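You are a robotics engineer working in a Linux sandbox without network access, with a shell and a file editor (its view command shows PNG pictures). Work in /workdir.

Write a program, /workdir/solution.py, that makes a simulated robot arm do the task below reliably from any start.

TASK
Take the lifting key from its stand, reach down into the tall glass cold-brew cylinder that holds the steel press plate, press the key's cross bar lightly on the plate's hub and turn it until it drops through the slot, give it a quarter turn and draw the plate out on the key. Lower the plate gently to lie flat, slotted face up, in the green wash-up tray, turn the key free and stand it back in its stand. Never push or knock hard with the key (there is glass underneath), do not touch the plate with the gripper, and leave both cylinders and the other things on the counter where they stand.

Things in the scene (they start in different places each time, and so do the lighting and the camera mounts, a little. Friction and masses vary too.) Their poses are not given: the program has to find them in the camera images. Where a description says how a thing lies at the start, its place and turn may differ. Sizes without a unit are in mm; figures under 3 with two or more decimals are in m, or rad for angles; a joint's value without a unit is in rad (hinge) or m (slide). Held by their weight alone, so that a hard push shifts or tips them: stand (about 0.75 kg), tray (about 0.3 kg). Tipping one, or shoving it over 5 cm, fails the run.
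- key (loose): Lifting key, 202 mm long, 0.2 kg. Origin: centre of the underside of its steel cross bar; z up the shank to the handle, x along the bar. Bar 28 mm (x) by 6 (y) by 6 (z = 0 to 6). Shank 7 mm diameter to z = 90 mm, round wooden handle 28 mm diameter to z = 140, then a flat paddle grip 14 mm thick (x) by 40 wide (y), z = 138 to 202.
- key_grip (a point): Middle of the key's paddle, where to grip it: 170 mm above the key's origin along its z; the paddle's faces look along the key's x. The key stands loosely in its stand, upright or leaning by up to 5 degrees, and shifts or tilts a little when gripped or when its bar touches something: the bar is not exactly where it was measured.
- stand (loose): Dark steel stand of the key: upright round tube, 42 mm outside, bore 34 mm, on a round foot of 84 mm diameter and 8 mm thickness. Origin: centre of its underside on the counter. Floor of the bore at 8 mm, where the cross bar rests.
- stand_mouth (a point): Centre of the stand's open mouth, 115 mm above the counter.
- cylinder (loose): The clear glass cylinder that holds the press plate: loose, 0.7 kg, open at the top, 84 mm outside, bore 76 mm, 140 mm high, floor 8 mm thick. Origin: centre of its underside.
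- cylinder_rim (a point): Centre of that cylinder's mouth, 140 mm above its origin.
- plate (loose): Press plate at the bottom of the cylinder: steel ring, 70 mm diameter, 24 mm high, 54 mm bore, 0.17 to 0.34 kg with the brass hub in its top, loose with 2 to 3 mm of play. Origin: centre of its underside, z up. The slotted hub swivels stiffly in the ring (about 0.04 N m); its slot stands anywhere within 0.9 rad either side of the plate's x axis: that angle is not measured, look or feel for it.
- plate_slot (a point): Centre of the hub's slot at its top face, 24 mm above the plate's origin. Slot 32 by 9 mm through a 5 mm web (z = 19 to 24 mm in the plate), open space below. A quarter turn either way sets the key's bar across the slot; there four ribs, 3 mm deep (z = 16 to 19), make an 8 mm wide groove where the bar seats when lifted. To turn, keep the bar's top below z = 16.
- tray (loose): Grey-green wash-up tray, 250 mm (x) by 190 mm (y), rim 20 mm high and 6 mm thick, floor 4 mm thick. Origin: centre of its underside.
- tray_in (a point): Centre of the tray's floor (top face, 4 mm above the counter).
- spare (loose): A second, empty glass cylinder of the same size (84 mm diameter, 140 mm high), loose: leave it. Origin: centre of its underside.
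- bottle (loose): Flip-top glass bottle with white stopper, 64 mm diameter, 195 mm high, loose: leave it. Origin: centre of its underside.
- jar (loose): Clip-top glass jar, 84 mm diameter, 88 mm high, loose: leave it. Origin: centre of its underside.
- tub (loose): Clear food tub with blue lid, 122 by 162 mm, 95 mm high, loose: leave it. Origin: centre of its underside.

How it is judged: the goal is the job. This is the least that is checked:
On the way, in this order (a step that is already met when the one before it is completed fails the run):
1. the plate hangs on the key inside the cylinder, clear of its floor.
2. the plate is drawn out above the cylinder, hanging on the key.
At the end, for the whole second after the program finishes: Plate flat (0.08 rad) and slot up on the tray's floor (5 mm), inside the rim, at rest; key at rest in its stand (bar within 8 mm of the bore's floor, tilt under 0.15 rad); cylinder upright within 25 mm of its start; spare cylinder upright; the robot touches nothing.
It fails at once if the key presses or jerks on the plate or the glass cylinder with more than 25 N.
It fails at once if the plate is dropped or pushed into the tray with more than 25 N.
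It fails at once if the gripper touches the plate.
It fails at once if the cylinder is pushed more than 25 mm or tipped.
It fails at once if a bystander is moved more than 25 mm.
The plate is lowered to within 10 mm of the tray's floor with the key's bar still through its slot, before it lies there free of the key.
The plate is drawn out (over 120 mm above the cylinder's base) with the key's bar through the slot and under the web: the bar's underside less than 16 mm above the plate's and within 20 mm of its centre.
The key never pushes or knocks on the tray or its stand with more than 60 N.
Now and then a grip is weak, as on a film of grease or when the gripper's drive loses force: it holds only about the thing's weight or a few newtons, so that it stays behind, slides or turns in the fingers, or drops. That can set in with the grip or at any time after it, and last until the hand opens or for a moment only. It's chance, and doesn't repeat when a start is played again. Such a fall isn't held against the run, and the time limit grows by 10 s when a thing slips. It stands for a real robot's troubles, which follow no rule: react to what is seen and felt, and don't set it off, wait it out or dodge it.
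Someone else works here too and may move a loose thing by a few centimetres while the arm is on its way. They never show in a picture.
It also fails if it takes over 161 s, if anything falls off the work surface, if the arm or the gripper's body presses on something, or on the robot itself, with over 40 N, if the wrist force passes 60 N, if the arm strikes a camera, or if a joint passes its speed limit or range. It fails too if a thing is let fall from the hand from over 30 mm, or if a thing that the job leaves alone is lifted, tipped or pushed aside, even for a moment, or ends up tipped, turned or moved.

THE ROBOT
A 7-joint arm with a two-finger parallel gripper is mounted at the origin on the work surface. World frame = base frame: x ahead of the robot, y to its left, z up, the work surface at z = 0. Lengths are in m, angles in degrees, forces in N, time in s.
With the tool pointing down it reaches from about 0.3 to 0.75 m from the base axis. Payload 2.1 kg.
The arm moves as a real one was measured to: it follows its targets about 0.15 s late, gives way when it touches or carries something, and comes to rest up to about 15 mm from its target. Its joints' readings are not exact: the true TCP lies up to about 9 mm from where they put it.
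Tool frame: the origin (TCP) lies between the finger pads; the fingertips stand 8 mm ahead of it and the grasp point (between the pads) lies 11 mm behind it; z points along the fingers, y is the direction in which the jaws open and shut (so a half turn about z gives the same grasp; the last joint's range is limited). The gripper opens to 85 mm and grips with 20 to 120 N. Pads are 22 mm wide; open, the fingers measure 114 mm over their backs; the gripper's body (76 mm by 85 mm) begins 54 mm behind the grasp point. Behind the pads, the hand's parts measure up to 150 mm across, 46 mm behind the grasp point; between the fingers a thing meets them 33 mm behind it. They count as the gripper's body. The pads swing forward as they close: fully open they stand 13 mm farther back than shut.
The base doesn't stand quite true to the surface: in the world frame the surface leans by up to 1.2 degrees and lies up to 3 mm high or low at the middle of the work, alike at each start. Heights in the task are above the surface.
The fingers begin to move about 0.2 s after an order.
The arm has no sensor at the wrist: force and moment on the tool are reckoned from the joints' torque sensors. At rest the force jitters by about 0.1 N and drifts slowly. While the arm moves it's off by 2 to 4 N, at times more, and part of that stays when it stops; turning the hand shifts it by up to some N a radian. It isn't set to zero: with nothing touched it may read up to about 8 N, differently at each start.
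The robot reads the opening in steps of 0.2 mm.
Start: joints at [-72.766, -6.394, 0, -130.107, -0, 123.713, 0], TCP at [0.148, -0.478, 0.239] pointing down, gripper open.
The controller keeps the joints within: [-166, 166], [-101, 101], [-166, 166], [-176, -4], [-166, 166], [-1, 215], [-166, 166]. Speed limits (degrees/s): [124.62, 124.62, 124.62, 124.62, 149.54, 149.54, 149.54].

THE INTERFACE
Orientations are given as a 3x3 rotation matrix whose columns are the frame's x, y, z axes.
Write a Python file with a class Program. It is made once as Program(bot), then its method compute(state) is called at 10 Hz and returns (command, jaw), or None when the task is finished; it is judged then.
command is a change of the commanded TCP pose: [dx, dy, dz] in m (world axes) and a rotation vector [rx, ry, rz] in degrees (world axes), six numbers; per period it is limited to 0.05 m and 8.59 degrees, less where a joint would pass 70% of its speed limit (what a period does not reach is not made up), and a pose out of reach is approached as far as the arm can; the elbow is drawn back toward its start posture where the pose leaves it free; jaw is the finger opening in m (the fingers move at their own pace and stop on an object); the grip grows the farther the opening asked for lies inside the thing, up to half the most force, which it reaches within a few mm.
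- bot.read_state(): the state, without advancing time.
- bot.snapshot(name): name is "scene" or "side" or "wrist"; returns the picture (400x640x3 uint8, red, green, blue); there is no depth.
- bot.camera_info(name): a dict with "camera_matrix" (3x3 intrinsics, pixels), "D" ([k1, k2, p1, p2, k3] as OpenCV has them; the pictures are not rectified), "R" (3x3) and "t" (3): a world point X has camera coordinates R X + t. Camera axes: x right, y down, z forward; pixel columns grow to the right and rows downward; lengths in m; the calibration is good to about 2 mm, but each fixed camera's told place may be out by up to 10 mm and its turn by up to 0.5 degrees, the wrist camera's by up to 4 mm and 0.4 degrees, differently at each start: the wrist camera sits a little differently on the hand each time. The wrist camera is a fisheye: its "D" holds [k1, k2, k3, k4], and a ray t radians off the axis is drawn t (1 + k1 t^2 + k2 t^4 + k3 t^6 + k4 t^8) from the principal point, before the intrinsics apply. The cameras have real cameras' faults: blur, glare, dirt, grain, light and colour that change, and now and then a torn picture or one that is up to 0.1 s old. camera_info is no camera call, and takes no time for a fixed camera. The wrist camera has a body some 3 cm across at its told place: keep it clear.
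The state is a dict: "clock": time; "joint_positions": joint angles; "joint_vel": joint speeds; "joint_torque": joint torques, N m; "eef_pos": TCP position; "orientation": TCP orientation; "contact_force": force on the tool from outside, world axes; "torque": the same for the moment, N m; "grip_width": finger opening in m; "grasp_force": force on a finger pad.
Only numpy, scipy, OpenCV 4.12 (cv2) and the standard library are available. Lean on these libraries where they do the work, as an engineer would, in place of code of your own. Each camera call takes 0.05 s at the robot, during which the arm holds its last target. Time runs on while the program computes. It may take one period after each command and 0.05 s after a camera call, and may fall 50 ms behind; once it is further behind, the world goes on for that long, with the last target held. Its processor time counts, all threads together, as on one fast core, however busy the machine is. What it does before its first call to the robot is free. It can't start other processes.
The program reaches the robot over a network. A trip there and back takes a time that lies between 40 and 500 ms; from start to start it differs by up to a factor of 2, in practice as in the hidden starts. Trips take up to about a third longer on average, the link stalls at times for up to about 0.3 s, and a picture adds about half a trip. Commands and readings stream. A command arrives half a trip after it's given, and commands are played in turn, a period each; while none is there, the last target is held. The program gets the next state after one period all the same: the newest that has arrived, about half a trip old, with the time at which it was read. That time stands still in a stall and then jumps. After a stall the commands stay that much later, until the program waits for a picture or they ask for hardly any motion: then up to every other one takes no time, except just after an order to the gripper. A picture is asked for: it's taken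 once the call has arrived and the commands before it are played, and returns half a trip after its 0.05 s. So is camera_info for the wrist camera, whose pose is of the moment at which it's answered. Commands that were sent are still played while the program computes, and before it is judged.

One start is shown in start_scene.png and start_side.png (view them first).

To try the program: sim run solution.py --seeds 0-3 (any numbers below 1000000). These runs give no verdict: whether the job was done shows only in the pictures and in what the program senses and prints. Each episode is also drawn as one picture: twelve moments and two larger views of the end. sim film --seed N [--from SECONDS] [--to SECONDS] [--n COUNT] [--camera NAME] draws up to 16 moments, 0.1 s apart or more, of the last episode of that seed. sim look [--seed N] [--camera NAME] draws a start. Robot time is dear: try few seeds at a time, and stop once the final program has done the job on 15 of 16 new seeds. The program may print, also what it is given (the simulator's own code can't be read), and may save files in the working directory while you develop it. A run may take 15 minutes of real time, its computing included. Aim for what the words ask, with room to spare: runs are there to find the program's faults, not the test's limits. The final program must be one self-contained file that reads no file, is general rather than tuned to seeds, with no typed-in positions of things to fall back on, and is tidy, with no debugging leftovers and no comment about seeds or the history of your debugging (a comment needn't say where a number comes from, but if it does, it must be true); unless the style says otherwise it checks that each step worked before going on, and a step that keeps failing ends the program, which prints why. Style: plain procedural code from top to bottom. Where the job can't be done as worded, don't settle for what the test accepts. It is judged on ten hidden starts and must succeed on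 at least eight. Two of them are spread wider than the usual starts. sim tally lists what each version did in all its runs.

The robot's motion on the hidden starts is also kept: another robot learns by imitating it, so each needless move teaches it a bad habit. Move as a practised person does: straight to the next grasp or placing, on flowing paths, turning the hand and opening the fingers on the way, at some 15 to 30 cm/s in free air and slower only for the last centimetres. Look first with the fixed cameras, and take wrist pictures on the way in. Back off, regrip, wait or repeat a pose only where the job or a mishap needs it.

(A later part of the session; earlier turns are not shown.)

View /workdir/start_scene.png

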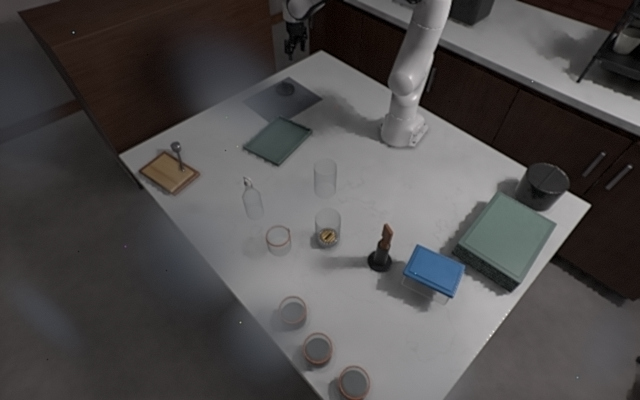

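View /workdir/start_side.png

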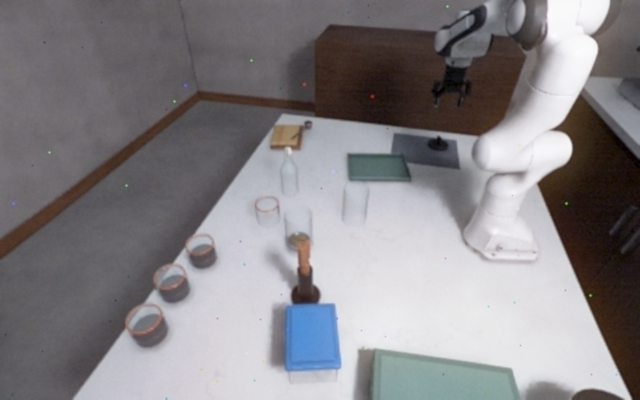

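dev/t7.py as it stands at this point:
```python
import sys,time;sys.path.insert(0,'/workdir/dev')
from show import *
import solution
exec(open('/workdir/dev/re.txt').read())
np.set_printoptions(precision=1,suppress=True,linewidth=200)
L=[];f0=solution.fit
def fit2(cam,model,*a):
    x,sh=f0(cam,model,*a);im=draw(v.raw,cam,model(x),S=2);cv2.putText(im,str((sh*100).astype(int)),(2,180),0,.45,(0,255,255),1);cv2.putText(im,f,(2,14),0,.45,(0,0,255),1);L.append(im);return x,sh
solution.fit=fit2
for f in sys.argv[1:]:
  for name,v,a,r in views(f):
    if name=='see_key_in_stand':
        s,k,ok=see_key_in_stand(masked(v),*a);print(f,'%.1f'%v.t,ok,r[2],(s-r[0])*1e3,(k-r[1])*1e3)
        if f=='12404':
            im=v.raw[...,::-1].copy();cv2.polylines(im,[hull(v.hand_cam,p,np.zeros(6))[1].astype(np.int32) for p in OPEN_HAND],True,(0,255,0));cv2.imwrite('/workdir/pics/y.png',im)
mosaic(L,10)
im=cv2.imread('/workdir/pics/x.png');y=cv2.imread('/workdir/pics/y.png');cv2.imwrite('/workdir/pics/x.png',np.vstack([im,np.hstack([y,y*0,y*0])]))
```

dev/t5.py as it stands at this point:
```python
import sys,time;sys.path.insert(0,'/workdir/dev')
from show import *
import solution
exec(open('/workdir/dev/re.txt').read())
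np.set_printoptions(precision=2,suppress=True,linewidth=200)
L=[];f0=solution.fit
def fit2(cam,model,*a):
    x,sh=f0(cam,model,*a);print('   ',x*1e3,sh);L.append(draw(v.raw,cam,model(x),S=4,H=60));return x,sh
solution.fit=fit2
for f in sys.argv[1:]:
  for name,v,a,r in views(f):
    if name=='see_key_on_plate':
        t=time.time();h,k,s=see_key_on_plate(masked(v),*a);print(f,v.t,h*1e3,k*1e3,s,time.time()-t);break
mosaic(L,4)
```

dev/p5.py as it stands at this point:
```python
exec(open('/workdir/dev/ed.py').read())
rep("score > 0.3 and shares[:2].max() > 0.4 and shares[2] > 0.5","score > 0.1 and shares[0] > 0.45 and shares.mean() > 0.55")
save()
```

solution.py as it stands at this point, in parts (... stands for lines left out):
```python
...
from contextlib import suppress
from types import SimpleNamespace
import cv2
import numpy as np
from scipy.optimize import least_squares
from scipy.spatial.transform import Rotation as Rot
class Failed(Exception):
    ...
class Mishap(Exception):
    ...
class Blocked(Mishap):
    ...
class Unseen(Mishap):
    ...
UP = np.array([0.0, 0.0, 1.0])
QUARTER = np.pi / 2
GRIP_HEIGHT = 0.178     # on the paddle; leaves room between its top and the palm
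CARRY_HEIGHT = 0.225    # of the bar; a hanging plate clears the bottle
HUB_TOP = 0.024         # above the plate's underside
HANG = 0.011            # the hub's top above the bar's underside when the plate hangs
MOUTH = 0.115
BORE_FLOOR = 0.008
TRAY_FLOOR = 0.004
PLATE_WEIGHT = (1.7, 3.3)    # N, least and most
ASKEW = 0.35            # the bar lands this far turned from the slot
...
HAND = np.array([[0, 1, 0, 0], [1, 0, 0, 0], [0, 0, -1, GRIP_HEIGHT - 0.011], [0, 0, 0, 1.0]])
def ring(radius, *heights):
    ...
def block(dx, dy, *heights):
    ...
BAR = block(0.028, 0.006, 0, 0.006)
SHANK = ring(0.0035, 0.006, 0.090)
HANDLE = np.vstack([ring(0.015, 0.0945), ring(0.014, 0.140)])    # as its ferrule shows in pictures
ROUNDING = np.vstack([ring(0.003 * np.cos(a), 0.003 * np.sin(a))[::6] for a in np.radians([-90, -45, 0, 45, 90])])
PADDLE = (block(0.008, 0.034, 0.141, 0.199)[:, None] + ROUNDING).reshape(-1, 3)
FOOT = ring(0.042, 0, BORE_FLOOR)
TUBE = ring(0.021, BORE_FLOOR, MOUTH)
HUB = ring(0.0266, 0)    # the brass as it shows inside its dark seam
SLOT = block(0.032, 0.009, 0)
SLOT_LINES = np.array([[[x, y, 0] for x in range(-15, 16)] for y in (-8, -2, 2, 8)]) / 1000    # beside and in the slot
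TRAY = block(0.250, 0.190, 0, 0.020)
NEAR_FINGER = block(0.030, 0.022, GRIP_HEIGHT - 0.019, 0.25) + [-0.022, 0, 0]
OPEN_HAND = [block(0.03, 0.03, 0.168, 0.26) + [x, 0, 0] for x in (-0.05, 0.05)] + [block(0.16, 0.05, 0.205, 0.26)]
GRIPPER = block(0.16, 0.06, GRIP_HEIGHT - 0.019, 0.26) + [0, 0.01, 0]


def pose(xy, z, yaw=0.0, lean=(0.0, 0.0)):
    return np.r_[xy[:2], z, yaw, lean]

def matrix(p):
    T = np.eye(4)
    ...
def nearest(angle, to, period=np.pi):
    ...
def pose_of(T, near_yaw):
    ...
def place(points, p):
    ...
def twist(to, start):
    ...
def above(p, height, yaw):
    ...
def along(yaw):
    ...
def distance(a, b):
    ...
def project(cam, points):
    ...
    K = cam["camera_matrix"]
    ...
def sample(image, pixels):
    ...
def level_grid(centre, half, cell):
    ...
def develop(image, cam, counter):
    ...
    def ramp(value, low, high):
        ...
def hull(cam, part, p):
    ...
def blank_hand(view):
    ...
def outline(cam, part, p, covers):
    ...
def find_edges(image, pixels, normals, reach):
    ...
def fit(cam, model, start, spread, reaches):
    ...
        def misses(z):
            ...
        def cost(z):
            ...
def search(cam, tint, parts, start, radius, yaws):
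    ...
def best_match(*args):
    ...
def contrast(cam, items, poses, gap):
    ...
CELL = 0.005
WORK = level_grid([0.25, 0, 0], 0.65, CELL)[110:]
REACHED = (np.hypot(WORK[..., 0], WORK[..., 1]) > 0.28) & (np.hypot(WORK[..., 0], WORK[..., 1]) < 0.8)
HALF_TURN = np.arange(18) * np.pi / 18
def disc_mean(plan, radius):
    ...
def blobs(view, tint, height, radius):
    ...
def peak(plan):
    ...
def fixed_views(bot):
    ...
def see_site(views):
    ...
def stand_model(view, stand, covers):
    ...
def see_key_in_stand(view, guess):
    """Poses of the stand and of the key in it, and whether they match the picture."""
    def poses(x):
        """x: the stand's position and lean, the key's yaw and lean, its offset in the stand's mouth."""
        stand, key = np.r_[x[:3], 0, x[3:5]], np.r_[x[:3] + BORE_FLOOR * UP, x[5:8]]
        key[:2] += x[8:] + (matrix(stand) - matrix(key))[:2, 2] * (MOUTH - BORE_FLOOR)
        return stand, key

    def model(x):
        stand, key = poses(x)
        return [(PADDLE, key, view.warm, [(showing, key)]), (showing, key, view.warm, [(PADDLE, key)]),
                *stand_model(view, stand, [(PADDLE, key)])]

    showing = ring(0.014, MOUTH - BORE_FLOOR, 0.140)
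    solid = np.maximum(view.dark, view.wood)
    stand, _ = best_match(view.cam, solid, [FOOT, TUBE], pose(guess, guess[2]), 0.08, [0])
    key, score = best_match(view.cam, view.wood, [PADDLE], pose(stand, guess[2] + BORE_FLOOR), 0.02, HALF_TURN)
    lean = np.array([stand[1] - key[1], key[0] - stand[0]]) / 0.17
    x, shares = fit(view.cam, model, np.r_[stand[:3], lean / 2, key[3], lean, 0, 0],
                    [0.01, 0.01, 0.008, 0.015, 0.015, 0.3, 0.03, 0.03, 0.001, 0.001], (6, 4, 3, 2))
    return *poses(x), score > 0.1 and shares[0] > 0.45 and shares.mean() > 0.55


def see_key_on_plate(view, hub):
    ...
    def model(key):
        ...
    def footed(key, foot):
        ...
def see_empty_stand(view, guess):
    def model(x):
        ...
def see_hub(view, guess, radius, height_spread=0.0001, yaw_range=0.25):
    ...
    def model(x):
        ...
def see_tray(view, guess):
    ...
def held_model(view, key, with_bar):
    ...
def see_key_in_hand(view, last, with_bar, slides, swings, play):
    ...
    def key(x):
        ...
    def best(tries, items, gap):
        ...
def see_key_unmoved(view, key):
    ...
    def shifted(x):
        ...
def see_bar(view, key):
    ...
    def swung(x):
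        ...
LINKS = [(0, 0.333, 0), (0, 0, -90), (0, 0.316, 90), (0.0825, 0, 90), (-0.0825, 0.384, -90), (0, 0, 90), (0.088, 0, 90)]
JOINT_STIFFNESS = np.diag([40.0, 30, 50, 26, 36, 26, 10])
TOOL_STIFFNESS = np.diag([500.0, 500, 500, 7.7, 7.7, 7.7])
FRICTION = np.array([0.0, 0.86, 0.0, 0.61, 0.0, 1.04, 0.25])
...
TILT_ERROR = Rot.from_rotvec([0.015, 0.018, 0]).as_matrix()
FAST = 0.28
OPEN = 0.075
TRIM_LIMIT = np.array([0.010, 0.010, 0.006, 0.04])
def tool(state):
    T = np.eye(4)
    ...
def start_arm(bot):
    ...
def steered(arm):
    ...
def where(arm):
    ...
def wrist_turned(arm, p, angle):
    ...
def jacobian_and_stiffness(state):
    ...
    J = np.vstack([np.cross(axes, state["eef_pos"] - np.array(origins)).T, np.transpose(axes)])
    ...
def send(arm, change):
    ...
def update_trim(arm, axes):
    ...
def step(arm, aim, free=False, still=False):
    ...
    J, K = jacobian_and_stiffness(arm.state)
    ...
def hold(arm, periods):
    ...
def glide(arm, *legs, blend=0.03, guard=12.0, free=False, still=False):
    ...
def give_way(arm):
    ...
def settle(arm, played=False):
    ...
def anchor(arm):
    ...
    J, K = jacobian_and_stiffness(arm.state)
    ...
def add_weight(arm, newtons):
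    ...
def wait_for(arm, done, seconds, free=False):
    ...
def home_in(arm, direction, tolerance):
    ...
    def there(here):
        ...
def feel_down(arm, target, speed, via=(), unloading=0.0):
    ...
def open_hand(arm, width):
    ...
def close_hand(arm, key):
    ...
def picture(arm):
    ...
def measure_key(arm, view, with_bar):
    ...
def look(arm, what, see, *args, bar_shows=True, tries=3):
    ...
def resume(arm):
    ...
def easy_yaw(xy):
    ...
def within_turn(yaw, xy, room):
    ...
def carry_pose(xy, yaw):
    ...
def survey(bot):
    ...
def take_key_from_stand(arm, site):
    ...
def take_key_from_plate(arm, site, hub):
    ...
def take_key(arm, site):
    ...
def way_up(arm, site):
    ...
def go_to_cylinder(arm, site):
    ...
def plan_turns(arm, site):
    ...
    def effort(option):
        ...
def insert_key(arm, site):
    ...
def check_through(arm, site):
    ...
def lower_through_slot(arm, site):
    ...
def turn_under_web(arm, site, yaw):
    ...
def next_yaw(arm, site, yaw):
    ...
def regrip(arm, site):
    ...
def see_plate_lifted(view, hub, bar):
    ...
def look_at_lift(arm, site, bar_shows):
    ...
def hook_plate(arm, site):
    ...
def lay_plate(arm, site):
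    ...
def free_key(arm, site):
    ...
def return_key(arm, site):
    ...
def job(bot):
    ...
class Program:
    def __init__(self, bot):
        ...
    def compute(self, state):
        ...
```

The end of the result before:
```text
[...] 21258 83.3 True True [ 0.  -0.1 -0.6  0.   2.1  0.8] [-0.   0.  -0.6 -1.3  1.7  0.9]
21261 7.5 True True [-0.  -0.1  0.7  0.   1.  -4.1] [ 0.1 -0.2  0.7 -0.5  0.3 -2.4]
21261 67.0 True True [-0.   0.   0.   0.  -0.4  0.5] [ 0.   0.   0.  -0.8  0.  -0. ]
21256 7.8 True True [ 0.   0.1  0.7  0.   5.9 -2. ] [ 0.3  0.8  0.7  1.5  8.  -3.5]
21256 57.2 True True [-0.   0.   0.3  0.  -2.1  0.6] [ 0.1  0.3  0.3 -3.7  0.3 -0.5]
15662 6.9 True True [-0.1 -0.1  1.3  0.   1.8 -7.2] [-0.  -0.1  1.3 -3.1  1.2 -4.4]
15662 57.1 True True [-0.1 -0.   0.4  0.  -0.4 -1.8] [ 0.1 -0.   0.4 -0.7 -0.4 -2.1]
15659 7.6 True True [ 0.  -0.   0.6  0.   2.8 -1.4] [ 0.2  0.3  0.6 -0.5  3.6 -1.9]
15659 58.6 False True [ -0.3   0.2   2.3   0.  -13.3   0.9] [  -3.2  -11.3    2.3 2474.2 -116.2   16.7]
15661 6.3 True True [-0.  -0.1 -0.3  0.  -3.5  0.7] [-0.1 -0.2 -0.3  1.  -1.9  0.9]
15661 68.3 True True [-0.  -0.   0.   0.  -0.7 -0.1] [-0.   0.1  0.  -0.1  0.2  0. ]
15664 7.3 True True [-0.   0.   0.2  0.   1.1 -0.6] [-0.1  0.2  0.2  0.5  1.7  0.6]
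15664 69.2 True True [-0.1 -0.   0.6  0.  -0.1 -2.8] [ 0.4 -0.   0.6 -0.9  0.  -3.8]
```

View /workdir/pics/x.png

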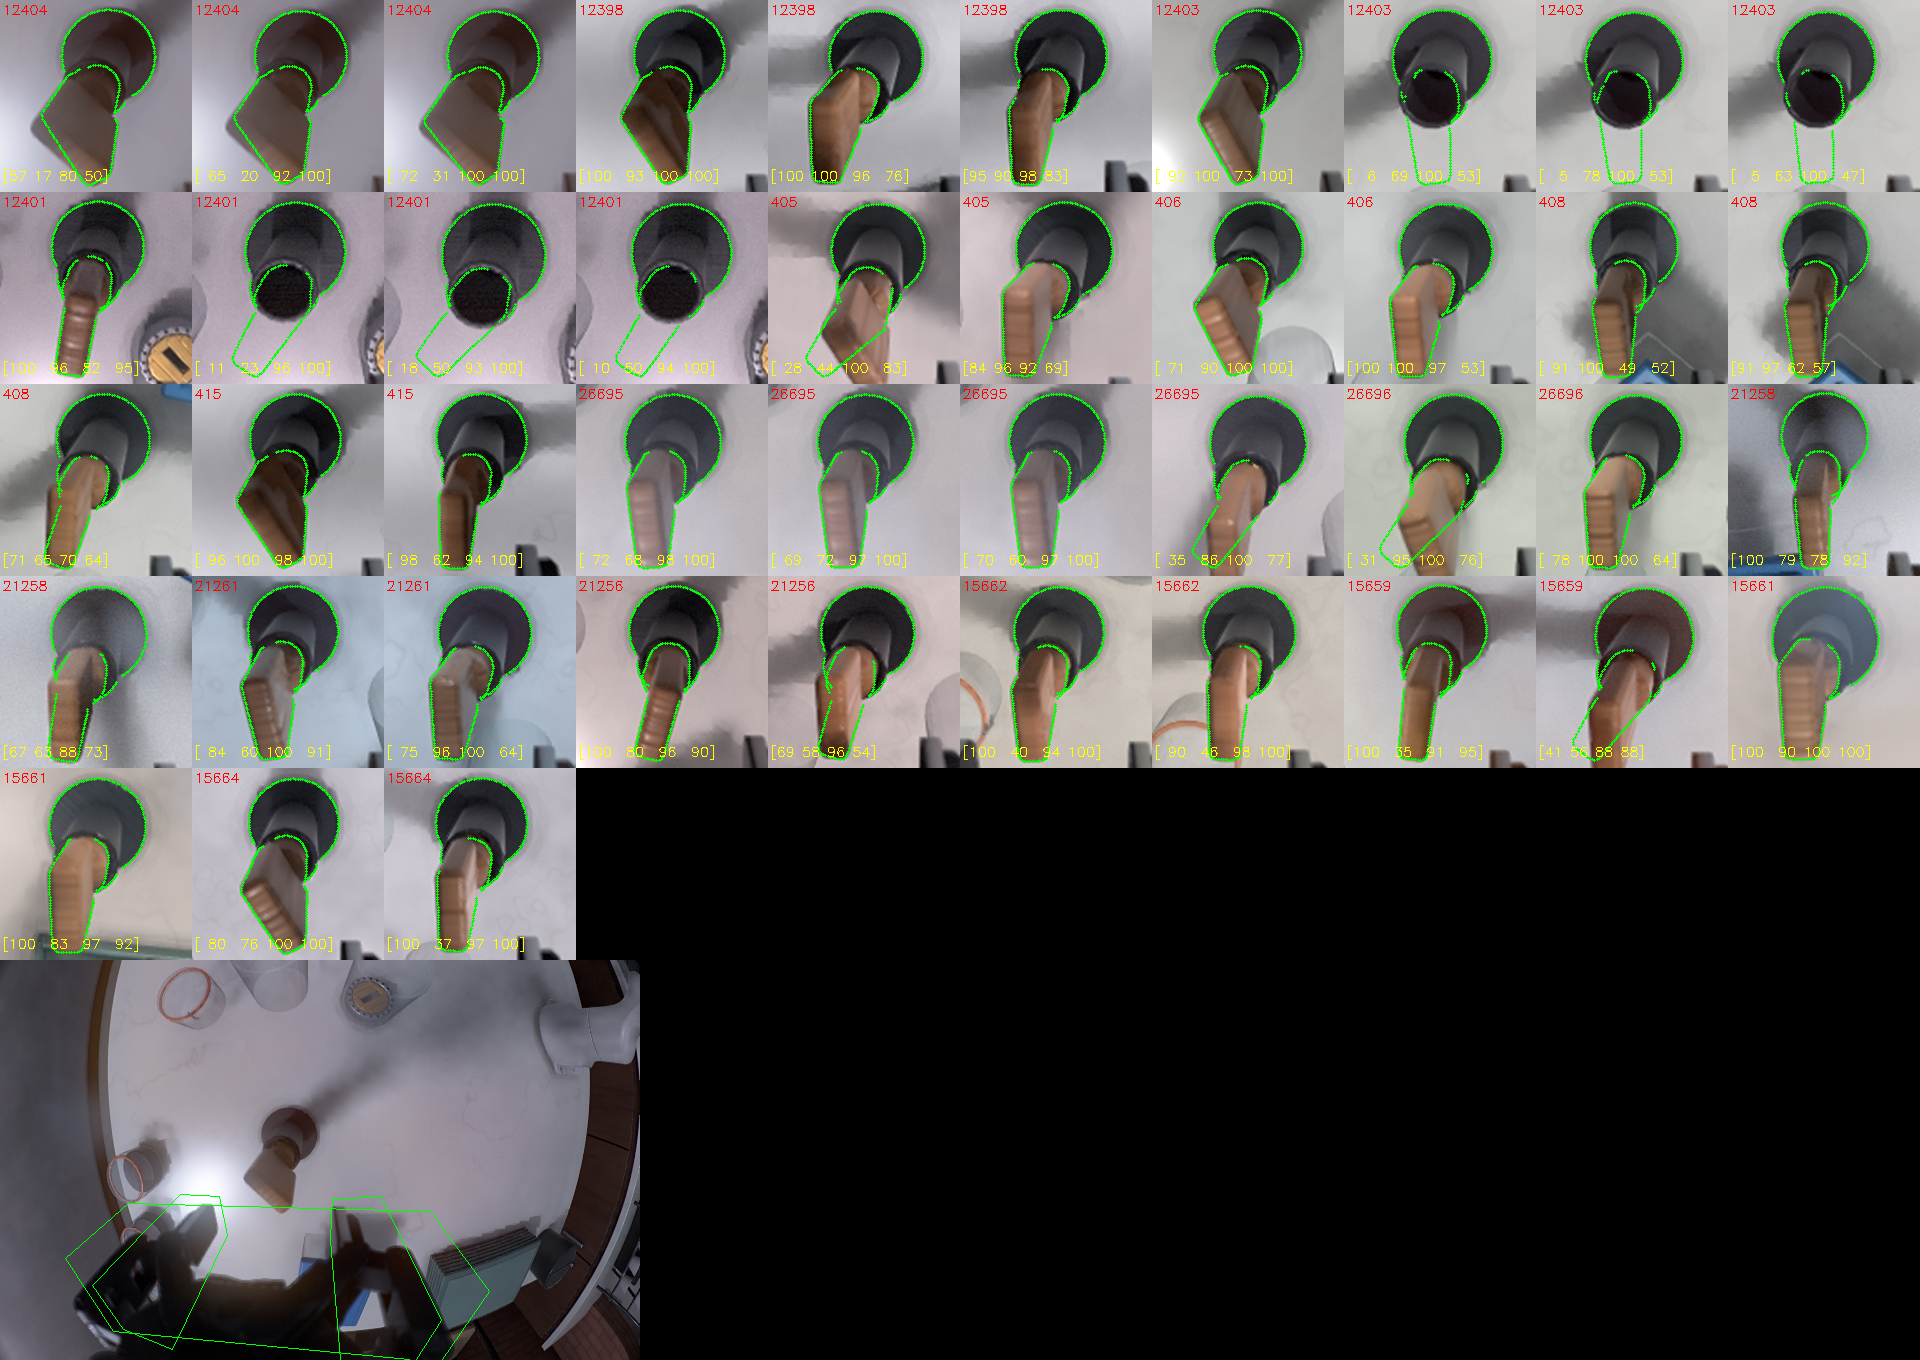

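```bash
cd /workdir && cat > dev/p10.py <<'E'
exec(open('/workdir/dev/ed.py').read())
rep("[block(0.16, 0.05, 0.205, 0.26)]","[block(0.16, 0.03, 0.205, 0.26) + [0, 0.012, 0]]")
rep("return [(PADDLE, key, view.warm, [(showing, key)]), (showing","return [(PADDLE, key, wooden, [(showing, key)]), (showing")
rep('''    solid = np.maximum(view.dark, view.wood)
''','''    solid, wooden = np.maximum(view.dark, view.wood), view.warm - view.grey / 4
''')
rep("pose(stand, guess[2] + BORE_FLOOR), 0.02, HALF_TURN)","pose(stand, guess[2] + BORE_FLOOR), 0.025, HALF_TURN)")
save()
E
python3 dev/p10.py; grep -v '^ *note(' dev/src.py > solution.py
OMP_NUM_THREADS=1 python3 dev/t7.py 12404 12398 12403 12401 405 406 408 415 26695 26696 21258 21261 21256 15662 15659 15661 15664 | cut -c1-120 | grep -v "True True"
```

View /workdir/pics/x.png

```text
12404 7.4 True False [  87.2 -114.8   16.1    0.   -53.8  -47.7] [  87.7 -125.2   16.1 -438.2 -149.7  -67.7]
12404 8.6 True False [  89.3 -111.3    3.7    0.   -48.5  -58.5] [  90.9 -118.7    3.7 -480.8 -112.8  -89.5]
12404 9.7 True False [  89.4 -114.5    0.1    0.   -47.3  -59.4] [  89.6 -122.4    0.1 -889.7 -121.6  -79. ]
12403 27.4 False False [-99.5  41.6   1.7   0.   62.8  52.8] [-107.    39.8    1.7 -607.9   46.9  123.2]
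12403 28.6 False False [-103.9   46.8    2.3    0.    64.6   54.8] [-112.1   46.2    2.3 -524.2   59.3  136.2]
12403 29.7 False False [-102.6   44.8    4.9    0.    64.2   55.2] [-111.    42.2    4.9 -596.7   42.1  131.9]
12401 44.0 False False [  60.3 -108.6    1.6    0.   -52.    -6.9] [  59.5 -104.1    1.6 1919.9  -12.2    5.6]
12401 45.3 False False [  59.6 -109.     2.4    0.   -49.7   -2.2] [  59.8 -107.     2.4 2015.7  -34.8    0.9]
12401 46.6 False False [  59.6 -108.9    1.3    0.   -48.4   -0. ] [  60.3 -105.5    1.3 1929.8  -20.6   -1.6]
408 9.7 True False [-0.3 -0.8  0.   0.  -6.9  1.4] [-0.5  0.4  0.  -1.9  4.3  3.1]
26695 6.6 True False [-0.  -0.  -0.3  0.  -2.8  0.9] [-0.3 -0.1 -0.3  0.5 -1.6  2.2]
26695 7.9 True False [ 0.  -0.  -0.4  0.  -2.4  0.4] [-0.3 -0.4 -0.4 -0.1 -3.6  2.3]
```

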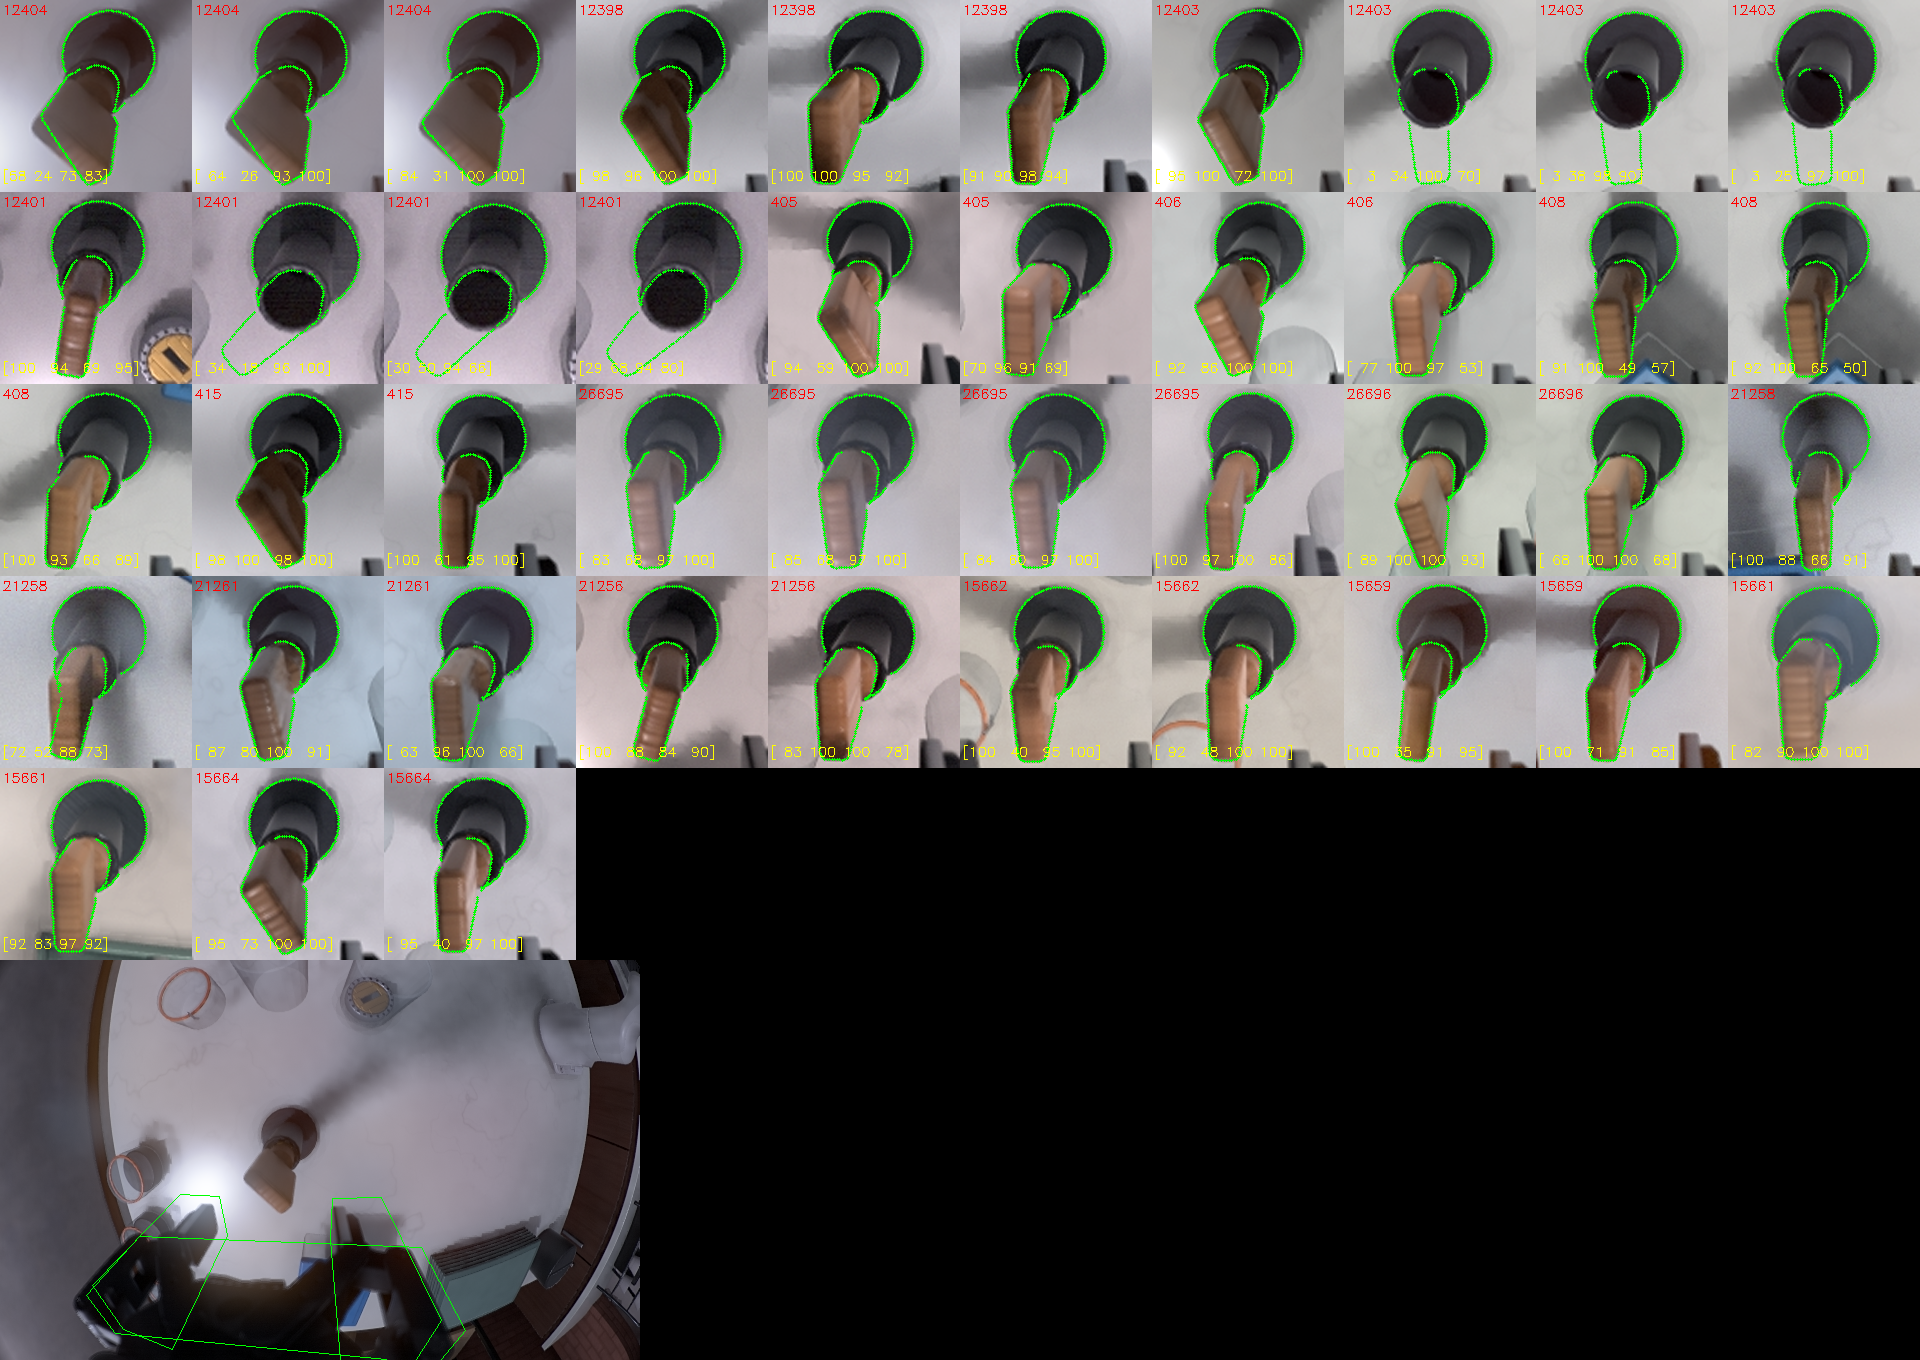

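```bash
cd /workdir && sed -i 's/0.03, 0.03, 0.001, 0.001\], (6, 4, 3, 2))/0.03, 0.03, 0.001, 0.001], (7, 5, 4, 3, 2))/; s/shares\[0\] > 0.45 and shares.mean() > 0.55/shares[0] > 0.5 and shares.mean() > 0.55/' dev/src.py; grep -v '^ *note(' dev/src.py > solution.py; OMP_NUM_THREADS=1 python3 dev/t7.py 12404 | cut -c1-120; OMP_NUM_THREADS=1 python3 dev/t5.py 5637 12403 12401
```

View /workdir/pics/x.png

```text
12404 7.4 True False [  87.8 -113.6   14.2    0.   -58.6  -41.1] [  88.6 -124.    14.2 -308.1 -156.8  -62.7]
12404 8.6 True False [  89.5 -111.     2.8    0.   -55.5  -52.1] [  91.7 -117.8    2.8 -373.2 -116.9  -86.5]
12404 9.7 True False [  89.5 -114.4   -0.2    0.   -54.2  -53. ] [  91.2 -121.3   -0.2 -792.4 -119.9  -83.3]
    [ 523.77  -57.58    1.08 1197.51   92.47  241.05] [0.76 0.73 0.5 ]
    [ 521.13  -57.74   24.69 1196.39   97.6   276.32] [0.94 0.46 0.91]
    [ 505.2   -51.2    24.95 1215.48  149.24  401.78] [1.   0.69 1.  ]
    [ 496.89  -47.68   24.9  1223.21  185.39  486.61] [1.   0.72 1.  ]
5637 24.475 [  527.35   -57.67    24.84 -1993.91     7.66   -10.01] [ 496.89  -47.68   24.9  1223.21  185.39  486.61] True 2.426565170288086
    [ 480.19   45.34    4.57  -22.15  192.85 -131.14] [0.48 0.54 0.  ]
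    [ 476.2    41.55   28.49  -32.6   138.03 -136.53] [0.47 0.46 0.  ]
    [ 485.83   66.82   28.49 2704.34  421.6  -212.54] [1.   0.58 0.94]
    [ 495.02   68.57   28.62 2692.91  445.87 -262.59] [0.81 0.26 0.58]
12403 19.7167 [  471.63    45.32    28.52 -2393.9      2.16   -14.55] [ 485.83   66.82   28.49 2704.34  421.6  -212.54] True 3.1994078159332275
    [ 562.14  235.24    5.85  493.87 -196.13 -132.94] [0.79 0.54 0.  ]
    [ 561.99  231.8    29.84  499.57 -156.38 -145.29] [0.5  0.41 0.  ]
    [ 563.56  222.     29.79  479.55 -215.03 -154.15] [0.51 0.37 1.  ]
    [ 573.04  216.36   29.73  476.86 -270.86 -211.11] [0.79 0.16 0.5 ]
12401 49.1917 [  559.03   236.89    29.84 -1024.38    -0.03   -19.06] [ 563.56  222.     29.79  479.55 -215.03 -154.15] True 3.264383554458618
```

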